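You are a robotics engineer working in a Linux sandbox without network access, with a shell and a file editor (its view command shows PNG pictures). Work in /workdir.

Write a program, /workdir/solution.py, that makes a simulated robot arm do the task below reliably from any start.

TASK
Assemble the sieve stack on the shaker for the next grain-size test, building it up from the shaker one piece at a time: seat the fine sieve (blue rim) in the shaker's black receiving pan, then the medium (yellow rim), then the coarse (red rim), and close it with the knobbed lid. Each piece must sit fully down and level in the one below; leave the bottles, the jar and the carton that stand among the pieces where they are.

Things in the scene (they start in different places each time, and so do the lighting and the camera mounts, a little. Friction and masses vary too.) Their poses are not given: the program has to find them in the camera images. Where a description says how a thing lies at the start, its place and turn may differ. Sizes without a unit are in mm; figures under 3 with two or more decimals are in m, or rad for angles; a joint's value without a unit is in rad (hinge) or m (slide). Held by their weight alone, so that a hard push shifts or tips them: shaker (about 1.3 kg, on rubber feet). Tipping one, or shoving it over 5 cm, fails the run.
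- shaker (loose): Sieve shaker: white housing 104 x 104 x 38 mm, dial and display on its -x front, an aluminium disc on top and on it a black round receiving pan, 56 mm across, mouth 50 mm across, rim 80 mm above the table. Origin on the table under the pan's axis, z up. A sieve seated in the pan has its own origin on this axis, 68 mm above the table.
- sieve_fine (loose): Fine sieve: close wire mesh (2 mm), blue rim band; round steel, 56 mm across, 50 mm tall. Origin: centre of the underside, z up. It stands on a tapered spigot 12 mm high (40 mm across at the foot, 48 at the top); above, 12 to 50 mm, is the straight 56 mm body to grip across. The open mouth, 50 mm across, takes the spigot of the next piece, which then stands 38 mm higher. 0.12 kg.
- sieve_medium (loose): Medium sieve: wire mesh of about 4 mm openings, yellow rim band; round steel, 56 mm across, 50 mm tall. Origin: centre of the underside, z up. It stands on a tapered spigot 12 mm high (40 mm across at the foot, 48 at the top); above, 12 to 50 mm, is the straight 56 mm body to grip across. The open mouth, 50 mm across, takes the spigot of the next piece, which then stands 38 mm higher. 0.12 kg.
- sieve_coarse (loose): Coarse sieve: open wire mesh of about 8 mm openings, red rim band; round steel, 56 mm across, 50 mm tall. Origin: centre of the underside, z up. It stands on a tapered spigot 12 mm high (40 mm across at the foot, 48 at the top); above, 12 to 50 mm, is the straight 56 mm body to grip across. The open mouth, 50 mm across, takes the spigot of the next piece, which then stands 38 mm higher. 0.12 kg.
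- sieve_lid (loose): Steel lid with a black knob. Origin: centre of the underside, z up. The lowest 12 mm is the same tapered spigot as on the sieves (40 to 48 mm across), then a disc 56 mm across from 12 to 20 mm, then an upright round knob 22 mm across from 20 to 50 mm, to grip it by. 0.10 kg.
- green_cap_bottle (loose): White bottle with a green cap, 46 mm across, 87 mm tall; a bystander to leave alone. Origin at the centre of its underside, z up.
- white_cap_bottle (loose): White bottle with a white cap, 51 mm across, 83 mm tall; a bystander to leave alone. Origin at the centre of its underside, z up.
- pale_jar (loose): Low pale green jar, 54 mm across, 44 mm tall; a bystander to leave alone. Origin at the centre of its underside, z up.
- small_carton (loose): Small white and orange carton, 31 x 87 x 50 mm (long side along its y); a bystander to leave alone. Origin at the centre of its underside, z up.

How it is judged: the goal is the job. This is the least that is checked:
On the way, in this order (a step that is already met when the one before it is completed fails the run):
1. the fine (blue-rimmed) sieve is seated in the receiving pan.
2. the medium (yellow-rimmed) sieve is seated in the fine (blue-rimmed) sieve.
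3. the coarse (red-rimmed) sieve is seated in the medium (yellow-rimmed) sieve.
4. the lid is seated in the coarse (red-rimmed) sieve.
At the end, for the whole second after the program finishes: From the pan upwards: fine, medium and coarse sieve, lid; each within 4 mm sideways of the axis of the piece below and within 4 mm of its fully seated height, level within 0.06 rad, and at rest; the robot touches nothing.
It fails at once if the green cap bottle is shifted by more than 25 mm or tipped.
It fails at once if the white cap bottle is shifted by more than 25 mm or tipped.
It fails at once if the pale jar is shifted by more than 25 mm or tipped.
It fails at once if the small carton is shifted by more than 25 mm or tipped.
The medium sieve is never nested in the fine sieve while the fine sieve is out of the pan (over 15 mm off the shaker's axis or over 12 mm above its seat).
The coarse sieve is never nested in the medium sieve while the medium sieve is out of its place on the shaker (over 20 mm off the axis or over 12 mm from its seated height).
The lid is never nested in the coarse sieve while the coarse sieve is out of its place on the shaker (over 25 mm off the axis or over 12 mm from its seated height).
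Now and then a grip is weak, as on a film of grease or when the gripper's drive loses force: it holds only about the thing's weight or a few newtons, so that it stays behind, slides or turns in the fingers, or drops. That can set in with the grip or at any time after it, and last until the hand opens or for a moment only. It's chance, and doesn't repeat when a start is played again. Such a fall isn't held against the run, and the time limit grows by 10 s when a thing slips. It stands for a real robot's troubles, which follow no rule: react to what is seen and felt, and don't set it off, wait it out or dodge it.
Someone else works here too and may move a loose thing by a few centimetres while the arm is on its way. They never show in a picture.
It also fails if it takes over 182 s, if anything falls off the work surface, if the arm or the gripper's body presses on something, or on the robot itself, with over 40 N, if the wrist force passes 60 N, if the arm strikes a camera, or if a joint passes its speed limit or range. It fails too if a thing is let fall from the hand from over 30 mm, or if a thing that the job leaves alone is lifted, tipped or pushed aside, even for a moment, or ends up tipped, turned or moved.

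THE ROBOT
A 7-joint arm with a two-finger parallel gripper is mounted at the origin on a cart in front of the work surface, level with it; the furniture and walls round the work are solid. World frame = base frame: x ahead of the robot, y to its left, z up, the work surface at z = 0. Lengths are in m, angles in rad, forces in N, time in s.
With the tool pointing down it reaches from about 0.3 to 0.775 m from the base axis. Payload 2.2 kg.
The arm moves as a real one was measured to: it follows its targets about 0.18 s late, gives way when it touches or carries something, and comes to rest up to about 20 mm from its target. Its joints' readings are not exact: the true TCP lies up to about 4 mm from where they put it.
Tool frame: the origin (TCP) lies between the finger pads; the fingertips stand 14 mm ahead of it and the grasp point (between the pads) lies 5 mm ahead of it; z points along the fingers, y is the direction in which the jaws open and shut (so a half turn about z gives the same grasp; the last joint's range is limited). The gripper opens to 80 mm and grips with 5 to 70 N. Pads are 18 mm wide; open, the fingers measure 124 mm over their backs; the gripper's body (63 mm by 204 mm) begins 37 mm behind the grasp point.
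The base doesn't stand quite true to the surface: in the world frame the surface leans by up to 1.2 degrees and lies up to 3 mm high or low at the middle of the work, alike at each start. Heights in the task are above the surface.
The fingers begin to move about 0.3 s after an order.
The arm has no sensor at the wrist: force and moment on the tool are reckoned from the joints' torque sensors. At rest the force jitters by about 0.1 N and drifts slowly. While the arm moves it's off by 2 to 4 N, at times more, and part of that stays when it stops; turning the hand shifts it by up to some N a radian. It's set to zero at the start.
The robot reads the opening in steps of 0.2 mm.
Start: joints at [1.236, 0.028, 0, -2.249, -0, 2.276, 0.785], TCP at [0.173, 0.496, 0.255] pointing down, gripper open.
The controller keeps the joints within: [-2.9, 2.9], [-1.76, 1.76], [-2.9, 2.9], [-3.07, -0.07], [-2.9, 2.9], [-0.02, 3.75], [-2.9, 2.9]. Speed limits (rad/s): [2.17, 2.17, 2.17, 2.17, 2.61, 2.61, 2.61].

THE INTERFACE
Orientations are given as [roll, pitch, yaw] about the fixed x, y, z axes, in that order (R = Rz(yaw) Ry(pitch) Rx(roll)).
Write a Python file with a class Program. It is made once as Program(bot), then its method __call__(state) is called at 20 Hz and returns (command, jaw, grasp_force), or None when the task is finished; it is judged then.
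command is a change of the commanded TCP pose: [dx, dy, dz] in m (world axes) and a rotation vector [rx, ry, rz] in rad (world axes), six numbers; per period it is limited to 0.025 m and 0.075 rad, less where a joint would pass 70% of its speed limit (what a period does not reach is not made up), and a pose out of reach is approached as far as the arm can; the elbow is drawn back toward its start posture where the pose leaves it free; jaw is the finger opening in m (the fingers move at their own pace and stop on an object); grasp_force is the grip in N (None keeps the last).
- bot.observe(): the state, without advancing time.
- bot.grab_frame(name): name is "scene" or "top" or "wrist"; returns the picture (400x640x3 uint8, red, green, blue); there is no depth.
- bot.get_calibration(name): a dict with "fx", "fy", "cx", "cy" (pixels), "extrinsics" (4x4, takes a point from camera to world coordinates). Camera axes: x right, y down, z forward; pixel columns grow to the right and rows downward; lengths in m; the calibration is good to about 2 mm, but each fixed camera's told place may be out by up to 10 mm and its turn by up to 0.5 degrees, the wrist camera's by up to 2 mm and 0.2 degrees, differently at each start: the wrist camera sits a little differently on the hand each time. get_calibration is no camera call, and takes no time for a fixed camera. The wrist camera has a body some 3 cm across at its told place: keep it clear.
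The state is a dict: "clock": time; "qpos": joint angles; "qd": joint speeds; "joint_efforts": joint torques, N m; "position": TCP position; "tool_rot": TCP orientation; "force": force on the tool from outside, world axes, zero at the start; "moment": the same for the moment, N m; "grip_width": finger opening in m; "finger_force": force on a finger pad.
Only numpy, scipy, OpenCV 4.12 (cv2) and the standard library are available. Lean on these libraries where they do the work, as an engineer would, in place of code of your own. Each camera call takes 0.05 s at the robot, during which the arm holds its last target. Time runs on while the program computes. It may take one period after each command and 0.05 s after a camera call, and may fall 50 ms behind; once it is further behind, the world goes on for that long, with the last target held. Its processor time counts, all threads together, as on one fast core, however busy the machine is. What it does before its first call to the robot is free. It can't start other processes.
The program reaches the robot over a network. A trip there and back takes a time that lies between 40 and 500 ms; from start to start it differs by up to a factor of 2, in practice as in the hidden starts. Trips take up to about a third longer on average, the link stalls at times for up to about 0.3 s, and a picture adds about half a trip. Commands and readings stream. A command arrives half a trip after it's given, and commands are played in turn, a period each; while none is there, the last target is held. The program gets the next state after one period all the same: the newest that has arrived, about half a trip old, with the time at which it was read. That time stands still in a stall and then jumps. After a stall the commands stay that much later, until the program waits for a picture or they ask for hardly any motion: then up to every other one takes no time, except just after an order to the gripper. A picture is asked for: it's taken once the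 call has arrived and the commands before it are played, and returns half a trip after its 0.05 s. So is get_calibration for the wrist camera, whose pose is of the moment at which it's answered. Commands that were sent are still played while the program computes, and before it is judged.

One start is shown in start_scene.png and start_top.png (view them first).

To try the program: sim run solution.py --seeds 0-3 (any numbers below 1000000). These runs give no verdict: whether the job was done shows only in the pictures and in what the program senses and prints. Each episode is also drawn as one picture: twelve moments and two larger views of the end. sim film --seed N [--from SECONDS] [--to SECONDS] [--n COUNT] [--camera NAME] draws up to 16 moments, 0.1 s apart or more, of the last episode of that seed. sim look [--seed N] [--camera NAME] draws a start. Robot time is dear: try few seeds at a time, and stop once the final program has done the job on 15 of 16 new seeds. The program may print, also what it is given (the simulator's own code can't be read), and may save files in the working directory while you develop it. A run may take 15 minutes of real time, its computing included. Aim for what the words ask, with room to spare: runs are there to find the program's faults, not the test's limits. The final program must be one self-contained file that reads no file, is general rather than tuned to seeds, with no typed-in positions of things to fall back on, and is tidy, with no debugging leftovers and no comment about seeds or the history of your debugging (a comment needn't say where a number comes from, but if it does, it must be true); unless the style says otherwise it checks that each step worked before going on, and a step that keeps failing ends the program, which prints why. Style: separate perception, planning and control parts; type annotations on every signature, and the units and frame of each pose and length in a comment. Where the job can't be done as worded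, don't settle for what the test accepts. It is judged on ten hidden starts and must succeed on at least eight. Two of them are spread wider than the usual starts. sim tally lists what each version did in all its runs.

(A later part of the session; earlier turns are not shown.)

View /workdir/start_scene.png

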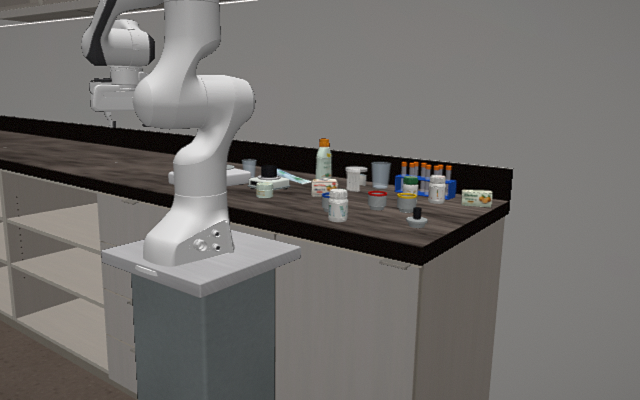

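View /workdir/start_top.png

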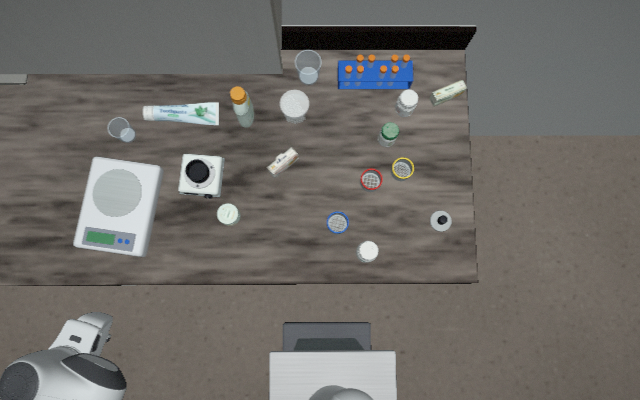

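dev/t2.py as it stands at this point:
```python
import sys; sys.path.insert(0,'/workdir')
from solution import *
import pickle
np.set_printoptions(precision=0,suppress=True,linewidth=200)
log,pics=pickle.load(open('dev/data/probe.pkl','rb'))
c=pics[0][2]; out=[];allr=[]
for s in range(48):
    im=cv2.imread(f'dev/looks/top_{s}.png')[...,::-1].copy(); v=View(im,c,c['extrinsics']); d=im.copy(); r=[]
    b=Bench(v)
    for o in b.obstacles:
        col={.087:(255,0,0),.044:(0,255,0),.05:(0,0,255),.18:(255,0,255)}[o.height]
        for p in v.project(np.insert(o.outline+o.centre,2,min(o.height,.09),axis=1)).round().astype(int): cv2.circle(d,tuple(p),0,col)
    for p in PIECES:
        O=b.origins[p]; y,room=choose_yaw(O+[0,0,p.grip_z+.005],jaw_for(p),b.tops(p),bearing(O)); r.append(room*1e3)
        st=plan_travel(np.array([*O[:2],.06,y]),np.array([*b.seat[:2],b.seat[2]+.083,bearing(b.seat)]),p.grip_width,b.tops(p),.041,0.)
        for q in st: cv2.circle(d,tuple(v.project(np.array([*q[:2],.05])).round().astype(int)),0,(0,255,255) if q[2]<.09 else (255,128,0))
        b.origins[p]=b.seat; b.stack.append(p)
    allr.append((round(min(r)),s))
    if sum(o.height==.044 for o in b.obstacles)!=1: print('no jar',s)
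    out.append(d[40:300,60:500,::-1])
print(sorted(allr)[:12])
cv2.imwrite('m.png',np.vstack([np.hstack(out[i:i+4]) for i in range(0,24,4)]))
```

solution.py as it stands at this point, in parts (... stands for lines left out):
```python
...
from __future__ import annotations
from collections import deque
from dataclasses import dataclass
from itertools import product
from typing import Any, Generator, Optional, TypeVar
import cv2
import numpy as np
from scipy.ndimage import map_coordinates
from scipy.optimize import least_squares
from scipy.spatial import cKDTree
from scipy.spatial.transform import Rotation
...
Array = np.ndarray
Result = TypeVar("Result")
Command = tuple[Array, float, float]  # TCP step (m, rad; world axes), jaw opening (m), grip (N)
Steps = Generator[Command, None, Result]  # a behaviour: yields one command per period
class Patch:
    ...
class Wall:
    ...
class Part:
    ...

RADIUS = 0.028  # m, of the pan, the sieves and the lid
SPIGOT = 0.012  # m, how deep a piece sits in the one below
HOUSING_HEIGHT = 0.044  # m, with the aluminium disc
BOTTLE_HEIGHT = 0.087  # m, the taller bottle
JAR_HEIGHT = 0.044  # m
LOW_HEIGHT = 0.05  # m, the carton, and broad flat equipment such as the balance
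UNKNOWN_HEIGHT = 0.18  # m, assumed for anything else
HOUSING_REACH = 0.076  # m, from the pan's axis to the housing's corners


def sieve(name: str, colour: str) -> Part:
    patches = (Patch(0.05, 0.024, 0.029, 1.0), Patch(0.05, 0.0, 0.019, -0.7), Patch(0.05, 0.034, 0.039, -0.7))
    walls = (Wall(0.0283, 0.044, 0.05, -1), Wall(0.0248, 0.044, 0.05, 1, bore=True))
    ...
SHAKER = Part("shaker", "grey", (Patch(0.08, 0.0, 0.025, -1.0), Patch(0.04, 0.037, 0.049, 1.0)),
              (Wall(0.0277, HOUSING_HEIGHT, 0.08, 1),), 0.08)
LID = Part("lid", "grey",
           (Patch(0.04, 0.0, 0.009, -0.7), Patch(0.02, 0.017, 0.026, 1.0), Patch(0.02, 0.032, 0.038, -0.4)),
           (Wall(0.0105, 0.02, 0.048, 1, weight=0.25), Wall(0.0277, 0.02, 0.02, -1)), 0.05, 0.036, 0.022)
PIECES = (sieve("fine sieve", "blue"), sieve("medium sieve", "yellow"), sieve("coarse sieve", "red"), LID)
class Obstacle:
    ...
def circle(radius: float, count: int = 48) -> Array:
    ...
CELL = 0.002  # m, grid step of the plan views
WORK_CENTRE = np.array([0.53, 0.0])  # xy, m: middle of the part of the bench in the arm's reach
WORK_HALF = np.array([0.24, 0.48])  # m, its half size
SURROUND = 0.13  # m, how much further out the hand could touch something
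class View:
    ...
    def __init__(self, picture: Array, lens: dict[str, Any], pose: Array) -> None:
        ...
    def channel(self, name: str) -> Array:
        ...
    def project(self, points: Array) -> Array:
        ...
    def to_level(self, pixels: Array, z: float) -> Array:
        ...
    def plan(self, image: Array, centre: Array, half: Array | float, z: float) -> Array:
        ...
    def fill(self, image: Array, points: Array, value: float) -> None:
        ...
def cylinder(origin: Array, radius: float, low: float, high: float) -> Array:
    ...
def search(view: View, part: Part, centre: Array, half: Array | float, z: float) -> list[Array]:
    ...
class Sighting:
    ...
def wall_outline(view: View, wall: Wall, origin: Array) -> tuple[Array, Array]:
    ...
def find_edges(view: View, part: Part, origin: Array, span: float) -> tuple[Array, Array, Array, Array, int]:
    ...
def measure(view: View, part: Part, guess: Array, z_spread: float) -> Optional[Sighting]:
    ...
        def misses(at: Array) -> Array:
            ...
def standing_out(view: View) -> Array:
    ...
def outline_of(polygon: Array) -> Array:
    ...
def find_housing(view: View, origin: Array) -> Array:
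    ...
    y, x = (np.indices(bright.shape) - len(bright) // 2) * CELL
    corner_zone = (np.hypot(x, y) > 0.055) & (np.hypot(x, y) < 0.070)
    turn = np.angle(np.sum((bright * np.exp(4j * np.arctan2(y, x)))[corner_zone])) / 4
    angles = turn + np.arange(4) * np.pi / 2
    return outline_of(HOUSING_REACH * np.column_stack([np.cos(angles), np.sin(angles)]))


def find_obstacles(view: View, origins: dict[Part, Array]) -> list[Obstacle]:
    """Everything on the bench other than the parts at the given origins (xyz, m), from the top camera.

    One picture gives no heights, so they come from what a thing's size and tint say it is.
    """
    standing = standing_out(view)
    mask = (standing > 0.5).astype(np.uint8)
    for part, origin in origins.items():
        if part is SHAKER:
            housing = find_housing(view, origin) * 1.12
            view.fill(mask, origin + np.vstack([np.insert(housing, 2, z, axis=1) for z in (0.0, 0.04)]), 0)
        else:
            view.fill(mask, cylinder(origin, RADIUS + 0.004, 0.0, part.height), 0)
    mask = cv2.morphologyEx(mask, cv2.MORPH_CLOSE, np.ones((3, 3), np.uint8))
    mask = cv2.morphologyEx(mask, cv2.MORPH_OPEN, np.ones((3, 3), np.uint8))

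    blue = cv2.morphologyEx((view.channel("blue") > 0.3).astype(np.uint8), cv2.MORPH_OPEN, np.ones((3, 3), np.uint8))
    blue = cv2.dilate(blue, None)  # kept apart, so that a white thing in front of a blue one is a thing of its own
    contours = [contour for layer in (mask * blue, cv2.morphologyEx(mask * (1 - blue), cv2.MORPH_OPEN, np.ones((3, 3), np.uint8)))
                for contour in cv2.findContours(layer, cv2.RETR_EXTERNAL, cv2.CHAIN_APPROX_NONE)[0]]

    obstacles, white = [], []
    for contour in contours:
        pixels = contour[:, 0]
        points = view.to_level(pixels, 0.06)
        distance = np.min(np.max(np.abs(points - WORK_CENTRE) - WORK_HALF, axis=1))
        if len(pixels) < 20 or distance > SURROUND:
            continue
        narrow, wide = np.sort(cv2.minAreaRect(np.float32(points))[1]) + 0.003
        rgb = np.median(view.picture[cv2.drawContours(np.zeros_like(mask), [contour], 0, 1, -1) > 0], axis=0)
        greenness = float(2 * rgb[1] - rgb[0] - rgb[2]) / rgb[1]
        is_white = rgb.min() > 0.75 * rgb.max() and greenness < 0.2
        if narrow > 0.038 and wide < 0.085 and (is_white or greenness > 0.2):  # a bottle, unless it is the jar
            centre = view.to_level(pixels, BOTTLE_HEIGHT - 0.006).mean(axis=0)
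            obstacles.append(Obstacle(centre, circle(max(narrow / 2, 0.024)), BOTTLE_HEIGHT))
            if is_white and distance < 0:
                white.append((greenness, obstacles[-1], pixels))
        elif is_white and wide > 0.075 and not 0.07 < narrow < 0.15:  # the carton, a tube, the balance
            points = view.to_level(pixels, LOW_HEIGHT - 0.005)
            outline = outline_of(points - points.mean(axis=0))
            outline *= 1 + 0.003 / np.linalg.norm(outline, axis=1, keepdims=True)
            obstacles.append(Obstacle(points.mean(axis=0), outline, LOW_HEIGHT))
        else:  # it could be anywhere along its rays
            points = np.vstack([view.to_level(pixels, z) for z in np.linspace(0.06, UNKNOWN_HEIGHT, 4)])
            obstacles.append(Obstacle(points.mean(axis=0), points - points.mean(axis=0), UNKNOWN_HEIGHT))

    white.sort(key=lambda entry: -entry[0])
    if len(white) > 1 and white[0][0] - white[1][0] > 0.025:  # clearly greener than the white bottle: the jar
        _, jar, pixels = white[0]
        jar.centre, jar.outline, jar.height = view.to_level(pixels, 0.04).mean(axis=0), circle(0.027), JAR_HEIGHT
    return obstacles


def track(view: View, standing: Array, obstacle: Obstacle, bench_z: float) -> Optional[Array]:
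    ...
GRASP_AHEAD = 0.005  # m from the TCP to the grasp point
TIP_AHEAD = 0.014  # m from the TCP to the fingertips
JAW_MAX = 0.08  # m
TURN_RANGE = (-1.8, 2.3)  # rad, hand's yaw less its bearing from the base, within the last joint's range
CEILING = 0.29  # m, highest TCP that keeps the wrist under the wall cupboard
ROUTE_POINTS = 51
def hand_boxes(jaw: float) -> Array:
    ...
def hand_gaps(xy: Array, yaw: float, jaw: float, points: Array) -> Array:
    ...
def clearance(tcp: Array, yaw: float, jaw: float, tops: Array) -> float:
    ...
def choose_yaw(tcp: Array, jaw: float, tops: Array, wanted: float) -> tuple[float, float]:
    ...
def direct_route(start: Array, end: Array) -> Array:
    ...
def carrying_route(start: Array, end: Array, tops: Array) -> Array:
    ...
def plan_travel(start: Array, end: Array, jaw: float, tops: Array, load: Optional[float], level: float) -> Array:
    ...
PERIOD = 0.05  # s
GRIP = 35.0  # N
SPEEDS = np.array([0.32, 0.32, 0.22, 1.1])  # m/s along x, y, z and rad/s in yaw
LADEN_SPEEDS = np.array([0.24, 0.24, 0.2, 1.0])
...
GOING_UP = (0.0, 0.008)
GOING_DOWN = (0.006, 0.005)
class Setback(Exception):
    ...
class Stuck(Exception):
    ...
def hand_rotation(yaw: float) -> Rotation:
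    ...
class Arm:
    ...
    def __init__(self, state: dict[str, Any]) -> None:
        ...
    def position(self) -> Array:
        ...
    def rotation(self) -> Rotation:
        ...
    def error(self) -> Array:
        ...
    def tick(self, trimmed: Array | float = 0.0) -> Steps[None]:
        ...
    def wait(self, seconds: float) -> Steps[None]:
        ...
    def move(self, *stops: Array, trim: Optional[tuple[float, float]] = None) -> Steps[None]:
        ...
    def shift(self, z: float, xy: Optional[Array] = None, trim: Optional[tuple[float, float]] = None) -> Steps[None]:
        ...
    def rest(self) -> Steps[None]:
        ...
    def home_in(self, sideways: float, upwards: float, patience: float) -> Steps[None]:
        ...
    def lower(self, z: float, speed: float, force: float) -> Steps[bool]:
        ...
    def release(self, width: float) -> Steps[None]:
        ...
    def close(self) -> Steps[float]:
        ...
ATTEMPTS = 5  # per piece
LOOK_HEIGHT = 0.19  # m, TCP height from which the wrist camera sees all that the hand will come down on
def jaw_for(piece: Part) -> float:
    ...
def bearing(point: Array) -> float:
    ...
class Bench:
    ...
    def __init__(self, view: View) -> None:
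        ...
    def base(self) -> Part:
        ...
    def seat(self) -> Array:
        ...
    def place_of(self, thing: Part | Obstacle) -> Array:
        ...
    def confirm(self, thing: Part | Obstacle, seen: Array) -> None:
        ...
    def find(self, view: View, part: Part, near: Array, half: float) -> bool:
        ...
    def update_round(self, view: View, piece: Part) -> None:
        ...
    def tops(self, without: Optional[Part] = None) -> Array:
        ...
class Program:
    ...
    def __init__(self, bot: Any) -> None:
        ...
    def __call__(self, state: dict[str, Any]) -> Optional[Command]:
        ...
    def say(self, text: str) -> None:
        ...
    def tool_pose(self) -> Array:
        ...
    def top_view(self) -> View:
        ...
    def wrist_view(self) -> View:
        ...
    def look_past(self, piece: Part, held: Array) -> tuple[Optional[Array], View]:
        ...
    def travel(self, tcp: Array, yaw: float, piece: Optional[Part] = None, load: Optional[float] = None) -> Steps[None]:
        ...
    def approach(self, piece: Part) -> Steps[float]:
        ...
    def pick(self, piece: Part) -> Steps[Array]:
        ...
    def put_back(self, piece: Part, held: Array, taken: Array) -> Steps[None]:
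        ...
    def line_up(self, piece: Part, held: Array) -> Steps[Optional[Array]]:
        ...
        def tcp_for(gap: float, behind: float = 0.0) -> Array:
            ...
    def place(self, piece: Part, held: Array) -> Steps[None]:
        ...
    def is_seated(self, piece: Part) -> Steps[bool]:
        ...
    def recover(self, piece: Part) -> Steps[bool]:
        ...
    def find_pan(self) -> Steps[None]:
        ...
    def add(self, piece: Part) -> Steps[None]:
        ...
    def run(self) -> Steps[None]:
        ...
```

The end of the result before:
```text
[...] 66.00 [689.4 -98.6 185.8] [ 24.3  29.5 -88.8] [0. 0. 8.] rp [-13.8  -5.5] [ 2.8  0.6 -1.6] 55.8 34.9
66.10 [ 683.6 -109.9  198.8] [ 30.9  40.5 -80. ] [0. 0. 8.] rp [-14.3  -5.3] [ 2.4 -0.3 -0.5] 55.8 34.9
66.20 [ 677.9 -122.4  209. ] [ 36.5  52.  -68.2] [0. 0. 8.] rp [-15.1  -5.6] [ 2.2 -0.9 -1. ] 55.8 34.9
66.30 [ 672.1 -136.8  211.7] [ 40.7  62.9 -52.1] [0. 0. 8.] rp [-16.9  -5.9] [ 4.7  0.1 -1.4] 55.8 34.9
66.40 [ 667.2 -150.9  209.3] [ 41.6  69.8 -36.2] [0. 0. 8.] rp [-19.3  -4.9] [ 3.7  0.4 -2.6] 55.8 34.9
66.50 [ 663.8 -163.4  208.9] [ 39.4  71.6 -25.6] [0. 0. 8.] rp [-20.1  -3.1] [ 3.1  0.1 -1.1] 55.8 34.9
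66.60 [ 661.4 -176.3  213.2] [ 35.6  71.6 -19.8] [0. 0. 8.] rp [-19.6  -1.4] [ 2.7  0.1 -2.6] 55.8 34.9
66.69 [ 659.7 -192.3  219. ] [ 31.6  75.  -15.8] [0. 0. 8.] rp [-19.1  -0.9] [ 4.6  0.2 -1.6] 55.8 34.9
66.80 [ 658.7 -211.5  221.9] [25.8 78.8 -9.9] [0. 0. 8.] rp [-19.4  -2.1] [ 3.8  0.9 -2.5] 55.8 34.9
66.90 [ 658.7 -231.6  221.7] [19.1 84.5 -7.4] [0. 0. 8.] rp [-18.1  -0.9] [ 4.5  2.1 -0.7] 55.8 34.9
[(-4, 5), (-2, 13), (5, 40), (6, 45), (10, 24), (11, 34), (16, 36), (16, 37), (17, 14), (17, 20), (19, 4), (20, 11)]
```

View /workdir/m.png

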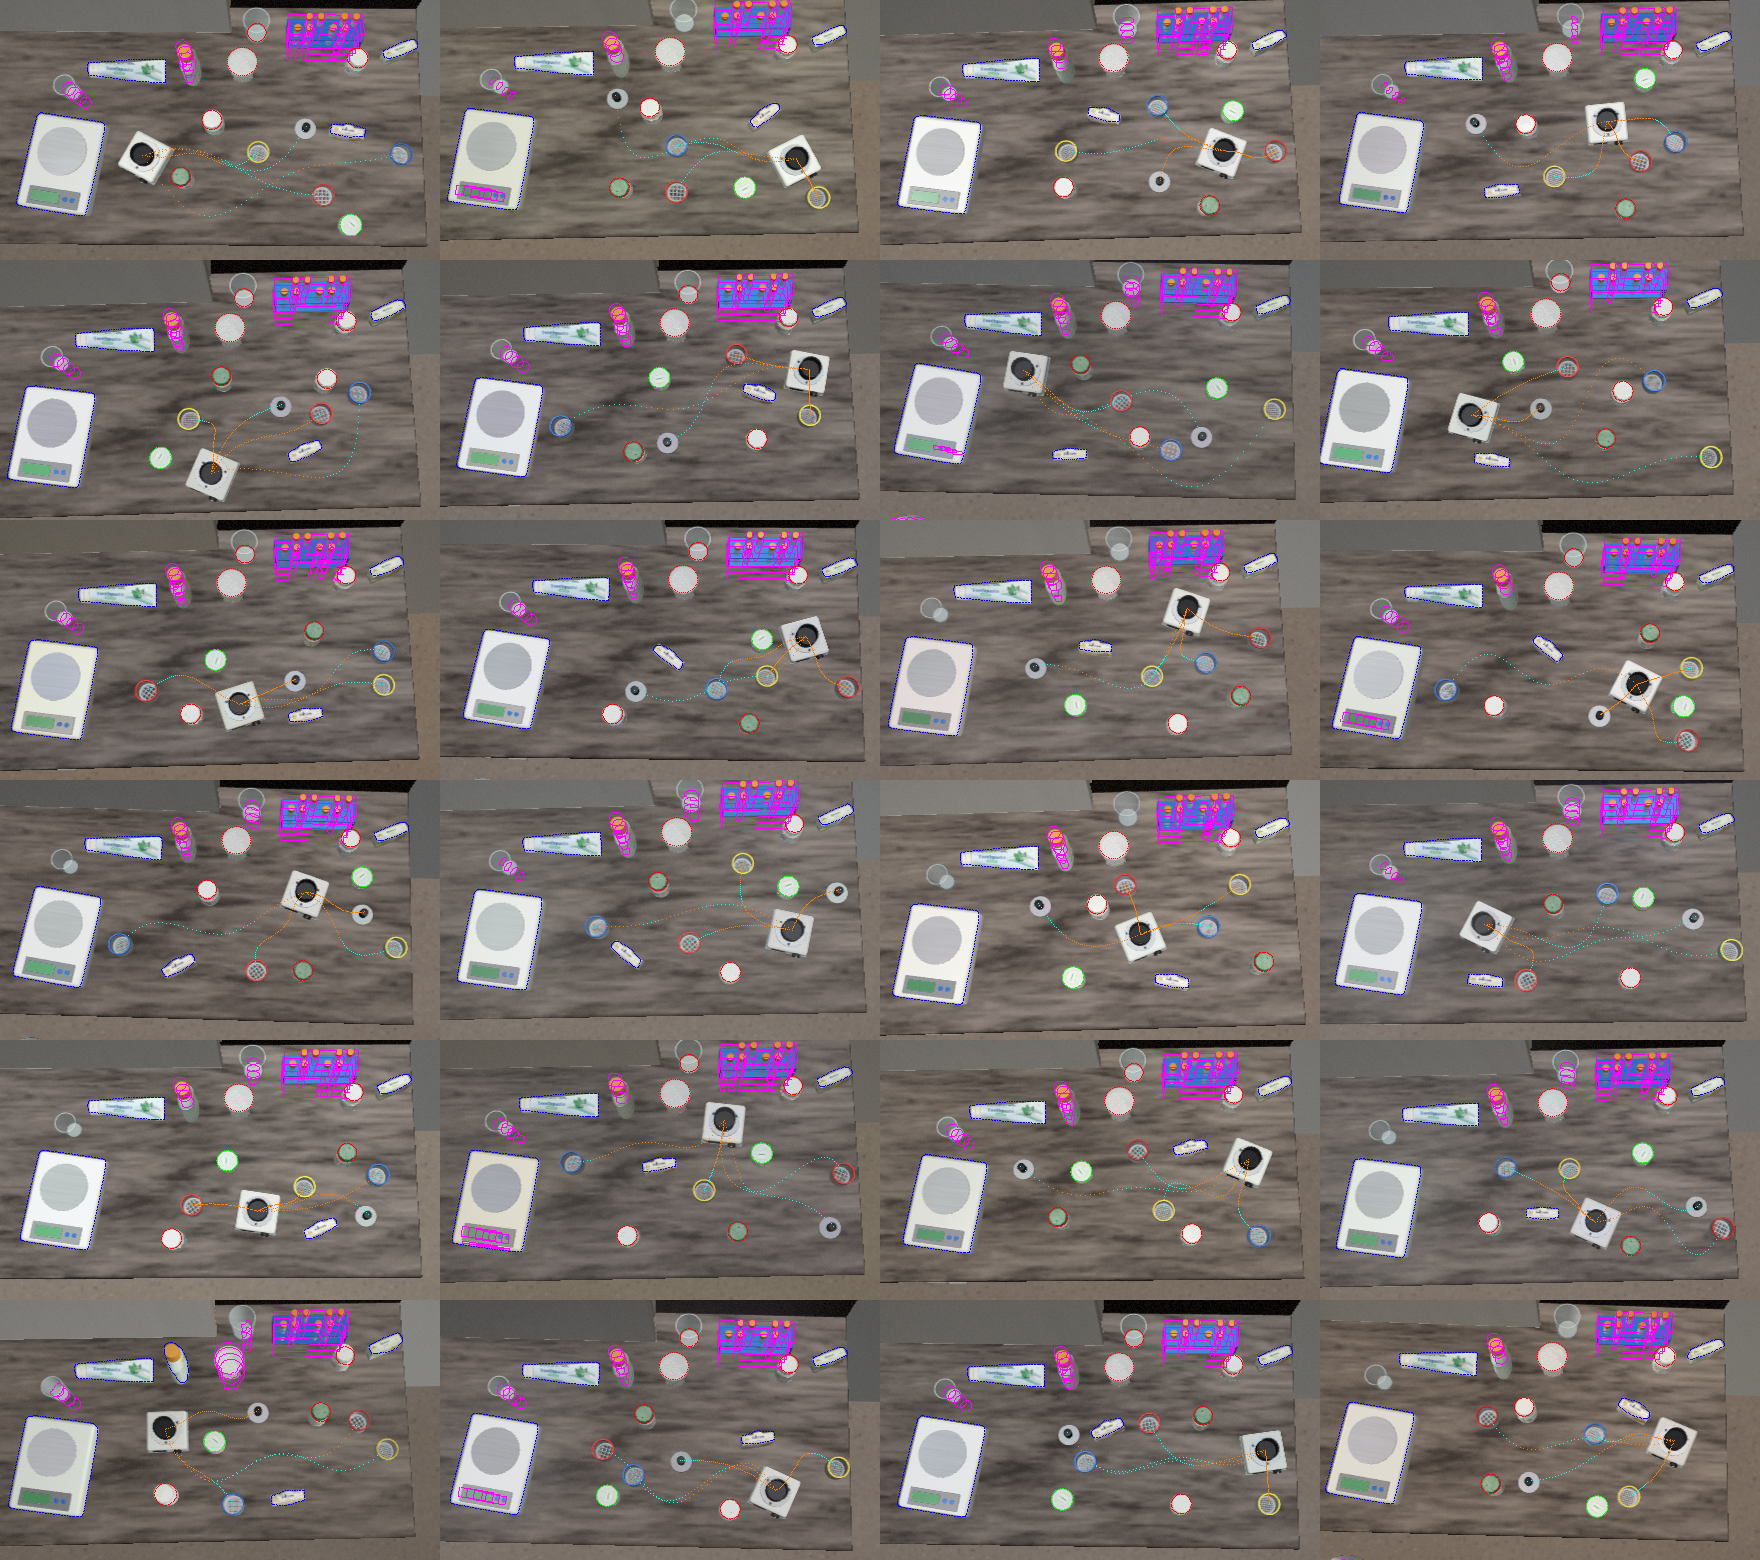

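```bash
cd /workdir; python3 - <<'E'
s=open('solution.py').read()
def rep(a,b):
    global s
    assert s.count(a)==1,(s.count(a),a)
    s=s.replace(a,b)
def between(a,b,new):
    global s
    i=s.index(a); j=s.index(b,i); s=s[:i]+new+s[j:]
between("def find_obstacles","def track",'''def find_blobs(view: View, origins: dict[Part, Array]) -> list[Array]:
    """Contours (n, 2), pixels, of what stands out from the bench, other than the parts at the origins (xyz, m)."""
    def tidied(mask: Array, size: int = 3) -> Array:
        kernel = np.ones((size, size), np.uint8)
        return cv2.morphologyEx(cv2.morphologyEx(mask, cv2.MORPH_CLOSE, None), cv2.MORPH_OPEN, kernel)

    mask = (standing_out(view) > 0.5).astype(np.uint8)
    for part, origin in origins.items():
        if part is SHAKER:
            housing = find_housing(view, origin) * 1.12
            view.fill(mask, origin + np.vstack([np.insert(housing, 2, z, axis=1) for z in (0.0, 0.04)]), 0)
        else:
            view.fill(mask, cylinder(origin, RADIUS + 0.004, 0.0, part.height), 0)
    # Vivid regions are kept apart: a cap may stand far higher than the white thing next to it in the picture.
    saturation = cv2.cvtColor(view.picture, cv2.COLOR_RGB2HSV)[..., 1]
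    vivid = tidied(mask * (saturation > 125) * (view.channel("green") < 0.05), 5)
    rest = tidied(mask) * (1 - cv2.dilate(vivid, None))
    return [contour[:, 0] for layer in (vivid, tidied(rest))
            for contour in cv2.findContours(layer, cv2.RETR_EXTERNAL, cv2.CHAIN_APPROX_NONE)[0] if len(contour) >= 24]


def find_obstacles(view: View, origins: dict[Part, Array]) -> list[Obstacle]:
    """Everything on the bench other than the parts at the origins (xyz, m), from the top camera.

    One picture gives no heights, so they come from what a thing's size and tint say it is.
    """
    obstacles, white = [], []
    for pixels in find_blobs(view, origins):
        points = view.to_level(pixels, 0.06)
        outside = np.min(np.max(np.abs(points - WORK_CENTRE) - WORK_HALF, axis=1))
        if outside > SURROUND:
            continue
        narrow, wide = np.sort(cv2.minAreaRect(np.float32(points))[1]) + 0.003
        inside = cv2.fillPoly(np.zeros(view.picture.shape[:2], np.uint8), [pixels], 1) > 0
        rgb = np.median(view.picture[inside], axis=0)
        greenness = float(2 * rgb[1] - rgb[0] - rgb[2]) / rgb[1]
        is_white = rgb.min() > 0.75 * rgb.max() and greenness < 0.2
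        is_green = greenness > 0.2 and rgb[1] == rgb.max()
        if narrow > 0.038 and wide < 0.085 and (is_white or is_green):  # a bottle, unless it is the jar
            centre = view.to_level(pixels, BOTTLE_HEIGHT - 0.006).mean(axis=0)
            obstacles.append(Obstacle(centre, circle(max(narrow / 2, 0.024)), BOTTLE_HEIGHT))
            if is_white and outside < 0:
                white.append((greenness, obstacles[-1], pixels))
        elif is_white and wide > 0.075 and not 0.07 < narrow < 0.15:  # the carton, a tube, the balance
            points = view.to_level(pixels, LOW_HEIGHT - 0.005)
            outline = outline_of(points - points.mean(axis=0))
            outline *= 1 + 0.003 / np.linalg.norm(outline, axis=1, keepdims=True)
            obstacles.append(Obstacle(points.mean(axis=0), outline, LOW_HEIGHT))
        else:  # it could be anywhere along its rays
            height = RACK_HEIGHT if wide > 0.12 and rgb[2] > 1.5 * rgb[0] else UNKNOWN_HEIGHT
            points = np.vstack([view.to_level(pixels, z) for z in np.linspace(0.06, height, 4)])
            obstacles.append(Obstacle(points.mean(axis=0), points - points.mean(axis=0), height))

    white.sort(key=lambda entry: -entry[0])
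    if len(white) > 1 and white[0][0] - white[1][0] > 0.025:  # clearly greener than the white bottle: the jar
        _, jar, pixels = white[0]
        jar.centre, jar.outline, jar.height = view.to_level(pixels, 0.04).mean(axis=0), circle(0.027), JAR_HEIGHT
    return obstacles


''')
rep("UNKNOWN_HEIGHT = 0.18","RACK_HEIGHT = 0.12  # m, the blue rack with its tubes\nUNKNOWN_HEIGHT = 0.18")
open('solution.py','w').write(s)
E
sed -i 's/.18:(255,0,255)}/.18:(255,0,255),.12:(255,255,0)}/; s/range(0,24,4)/range(20,48,4)/' dev/t2.py; python3 dev/t2.py; python3 dev/mk.py; sim run dev/rec.py --seeds 13,20,40,45,24,34,100,101 | grep -v "seated$"
```

View /workdir/m.png

```text
no jar 20
[(5, 40), (7, 13), (10, 24), (11, 5), (16, 37), (17, 14), (17, 20), (19, 4), (19, 36), (20, 11), (20, 35), (20, 45)]
seed 13: ran (86.82 s, 1.27 s of it while the program computed)
  peaks (forces smoothed over 0.04 s; joint_speed as a share of its limit): {'wrist_N': 9.0, 'joint_speed': 0.37}; upsets: ['sieve_fine was moved 32 mm at 7.2 s']
  printed:
      25.9 s  DBG held [ 0.7  1.5 41.2] high -1.1 err [-0.2 -0.5 -6.9]
      28.7 s  DBG off [ 0.6 -0.2  1.5]
    room 7.1 yaw 0.79
    room 5.3 yaw 0.79
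      45.6 s  DBG held [-0.7  0.3 42.3] high -2.3 err [-0.4 -0.8 -5.7]
      48.2 s  DBG off [ 0.7 -0.7  0.5]
      64.1 s  DBG held [-0.3 -0.2 42.3] high -0.4 err [-4.   0.2 -7.6]
      66.9 s  DBG off [ 1.4 -0.2  0.2]
      82.7 s  DBG held [ 1.5  1.4 40.1] high 0.1 err [-1.1  0.2 -8.1]
      85.3 s  DBG off [-0.5 -1.4 -1.6]
    min gaps [(2, 1, 39.2), (4, 3, 15.6), (6, 1, 33.9)] held s 31.7 high s 6.4
    saved /workdir/dev/data/r6688.pkl lag 0.6333
seed 20: ran (83.13 s, 1.24 s of it while the program computed)
  peaks (forces smoothed over 0.04 s; joint_speed as a share of its limit): {'wrist_N': 8.57, 'joint_speed': 0.5}; upsets: ['sieve_fine was moved 26 mm at 5.0 s']
  printed:
      20.3 s  DBG held [-2.3  1.3 43.4] high 0.1 err [-0.2 -0.8 -8.1]
      22.6 s  DBG off [1.1 1.  1.3]
      40.3 s  DBG held [ 0.3  0.8 41.2] high -0.5 err [-1.5 -1.6 -7.5]
      42.6 s  DBG off [-1.2 -0.1  0.4]
      61.3 s  DBG held [-1.5  0.2 38.8] high 0.4 err [-2.7 -2.2 -8.4]
      63.7 s  DBG off [ 1.4  0.8 -0.2]
      79.3 s  DBG held [ 2.1 -0.2 39.5] high -2.4 err [-0.4 -0.2 -5.6]
      81.7 s  DBG off [ 2.  -2.9 -0.7]
    min gaps [(9, 1, 73.8), (15, 1, 69.3), (16, 0, 54.0)] held s 31.9 high s 6.7
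    saved /workdir/dev/data/r2461.pkl lag 0.5334
seed 40: ran (83.92 s, 1.15 s of it while the program computed)
  peaks (forces smoothed over 0.04 s; joint_speed as a share of its limit): {'wrist_N': 7.58, 'joint_speed': 0.39}
  printed:
      20.4 s  DBG held [-1.8 -0.7 43.3] high -2.0 err [ 1.1 -0.4 -6. ]
      22.8 s  DBG off [ 0.2 -1.   0.4]
      38.6 s  DBG held [-0.2 -2.2 39.6] high -0.1 err [-1.3 -0.9 -7.9]
      41.0 s  DBG off [ 0.1 -1.3 -0.3]
    room 3.7 yaw 1.49
    room 2.5 yaw 1.49
      62.0 s  DBG held [-0.3 -0.4 42.4] high -2.1 err [-2.4  0.3 -5.9]
      64.4 s  DBG off [ 1.5 -0.3  0.8]
      80.0 s  DBG held [-0.7 -1.2 41. ] high 0.3 err [-1.   0.3 -8.3]
      82.5 s  DBG off [-0.3 -1.7 -1.7]
    min gaps [(-4, 1, 51.2), (-3, 1, 48.1), (19, 1, 33.3)] held s 33.1 high s 5.5
    saved /workdir/dev/data/r7505.pkl lag 0.5583
seed 45: ran (109.08 s, 1.44 s of it while the program computed)
  peaks (forces smoothed over 0.04 s; joint_speed as a share of its limit): {'wrist_N': 6.78, 'joint_speed': 0.43}
  printed:
      20.6 s  DBG held [-1.4  0.3 41.7] high -0.1 err [ 0.4 -1.2 -7.9]
      23.0 s  DBG off [1.1 1.6 1.9]
      41.1 s  DBG held [-0.6  0.2 40.8] high -0.5 err [-1.2 -1.8 -7.5]
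      43.4 s  DBG off [-1.2  0.4  0.2]
      58.6 s  DBG held [-0.8  0.6 42. ] high -0.8 err [-3.5 -1.3 -7.2]
      61.0 s  DBG off [ 0.7  1.1 -0.2]
      72.5 s  lid: the grip is weak
      86.2 s  lid: the grip is weak
     105.2 s  DBG held [-0.2  0.1 42.5] high -2.4 err [-4.1 -1.9 -5.6]
     107.6 s  DBG off [ 4.2 -0.5  0.6]
    min gaps [(12, 1, 14.9), (12, 1, 35.9), (13, 2, 67.8)] held s 37.7 high s 7.7
    saved /workdir/dev/data/r2664.pkl lag 0.575
seed 24: ran (103.86 s, 1.2 s of it while the program computed)
  peaks (forces smoothed over 0.04 s; joint_speed as a share of its limit): {'wrist_N': 9.05, 'joint_speed': 0.48}; upsets: ['sieve_fine was moved 35 mm at 3.4 s']
  printed:
      29.1 s  DBG held [-1.6 -2.  41.1] high 1.4 err [-0.9 -2.3 -9.4]
      32.1 s  DBG off [0.4 0.1 0.7]
    room 12.7 yaw 1.29
    room 13.8 yaw 1.24
      52.8 s  DBG held [-0.8 -1.1 42.2] high -0.8 err [-1.7  0.6 -7.2]
      55.9 s  DBG off [ 0.9 -0.3  1.3]
      73.8 s  DBG held [-0.9 -0.4 42.3] high -0.7 err [-3.1  1.1 -7.3]
      76.8 s  DBG off [-1.8  2.5 -0.9]
      99.3 s  DBG held [ 0.9 -1.4 39.4] high 1.1 err [-4.7  2.3 -9.1]
     102.3 s  DBG off [ 2.7 -3.7 -0.2]
    min gaps [(8, 1, 43.4), (9, 2, 40.8), (17, 1, 91.0)] held s 36.9 high s 5.9
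    saved /workdir/dev/data/r9055.pkl lag 0.7916999999999998
seed 34: ran (81.23 s, 1.17 s of it while the program computed)
  peaks (forces smoothed over 0.04 s; joint_speed as a share of its limit): {'wrist_N': 5.37, 'joint_speed': 0.47}
  printed:
      19.4 s  DBG held [-0.7  0.4 42.7] high -1.4 err [ 1.1 -0.5 -6.6]
      21.8 s  DBG off [-0.2  0.5  1.8]
      37.5 s  DBG held [-0.9 -0.2 43.5] high -2.1 err [-0.7 -0.8 -5.9]
      39.9 s  DBG off [ 1.6 -0.4 -0.6]
      58.1 s  DBG held [-0.1 -1.4 42.5] high -1.8 err [-1.3 -0.9 -6.2]
      60.5 s  DBG off [ 1.6 -0.6  0.8]
      77.0 s  DBG held [ 2.  -0.7 39.4] high -0.0 err [-1.3 -0.5 -8. ]
      79.7 s  DBG off [-0.3 -0.7 -1.8]
    min gaps [(9, 2, 10.9), (11, 2, 12.4), (20, 3, 33.2)] held s 30.8 high s 5.5
    saved /workdir/dev/data/r8047.pkl lag 0.5834
seed 100: ran (108.8 s, 1.38 s of it while the program computed)
  peaks (forces smoothed over 0.04 s; joint_speed as a share of its limit): {'wrist_N': 11.28, 'joint_speed': 0.37}
  printed:
      24.4 s  DBG held [-0.8 -1.  41.4] high -0.0 err [-0.5 -1.4 -8. ]
      27.2 s  DBG off [ 0.9 -0.   1.6]
      43.0 s  DBG held [-1.1 -1.2 43.5] high -1.1 err [-1.7  0.1 -6.9]
      45.7 s  DBG off [ 0.6 -0.9  0.3]
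      63.0 s  DBG held [-0.3  0.4 39.4] high 0.8 err [-3.3  1.1 -8.8]
      65.6 s  DBG off [-2.5  2.9 -0.8]
      84.2 s  DBG held [ 0.8 -0.3 40.9] high 0.8 err [-6.   2.4 -8.8]
      87.0 s  DBG off [ 4.  -3.7 -0.4]
      87.0 s  lid: it does not sit in its seat
      89.2 s  DBG off [ 4.  -3.7 -0.4]
     104.5 s  DBG held [-1.6 -0.5 35.5] high 2.6 err [ -4.5   1.6 -10.6]
     107.3 s  DBG off [-1.7 -0.2 -0.8]
    min gaps [(12, 2, 73.7), (13, 2, 75.0), (20, 1, 37.8)] held s 37.5 high s 6.7
    saved /workdir/dev/data/r3502.pkl lag 0.6833
seed 101: ran (105.18 s, 1.34 s of it while the program computed)
  peaks (forces smoothed over 0.04 s; joint_speed as a share of its limit): {'wrist_N': 9.09, 'joint_speed': 0.43}
  printed:
      24.3 s  DBG held [-0.7 -0.4 42.8] high 0.6 err [-1.  -1.2 -8.6]
      27.2 s  DBG off [1.2 0.  1.8]
      47.8 s  DBG held [-0.7  0.2 41.9] high -1.3 err [-1.7  0.3 -6.7]
      50.6 s  DBG off [ 0.8 -0.8  0.5]
      67.3 s  DBG held [-0.5 -0.8 42.6] high -3.0 err [ 0.  -0.4 -5. ]
      70.2 s  DBG off [ 0.1 -1.3  0. ]
    low finger force 78.3 11.024569272994995
      79.5 s  lid: it slipped out of the fingers
     100.7 s  DBG held [ 0.7 -0.3 41.5] high 1.2 err [-4.9  1.4 -9.2]
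     103.6 s  DBG off [-0.1 -1.6 -1.2]
    min gaps [(15, 0, 71.4), (15, 1, 37.9), (18, 1, 34.5)] held s 34.5 high s 6.6
    saved /workdir/dev/data/r5611.pkl lag 0.75
seed 13 drawn, picture: /workdir/pics/film_23_13.png
seed 20 drawn, picture: /workdir/pics/film_23_20.png
seed 24 drawn, picture: /workdir/pics/film_23_24.png
seed 34 drawn, picture: /workdir/pics/film_23_34.png
seed 40 drawn, picture: /workdir/pics/film_23_40.png
seed 45 drawn, picture: /workdir/pics/film_23_45.png
seed 100 drawn, picture: /workdir/pics/film_23_100.png
seed 101 drawn, picture: /workdir/pics/film_23_101.png
8 run
```

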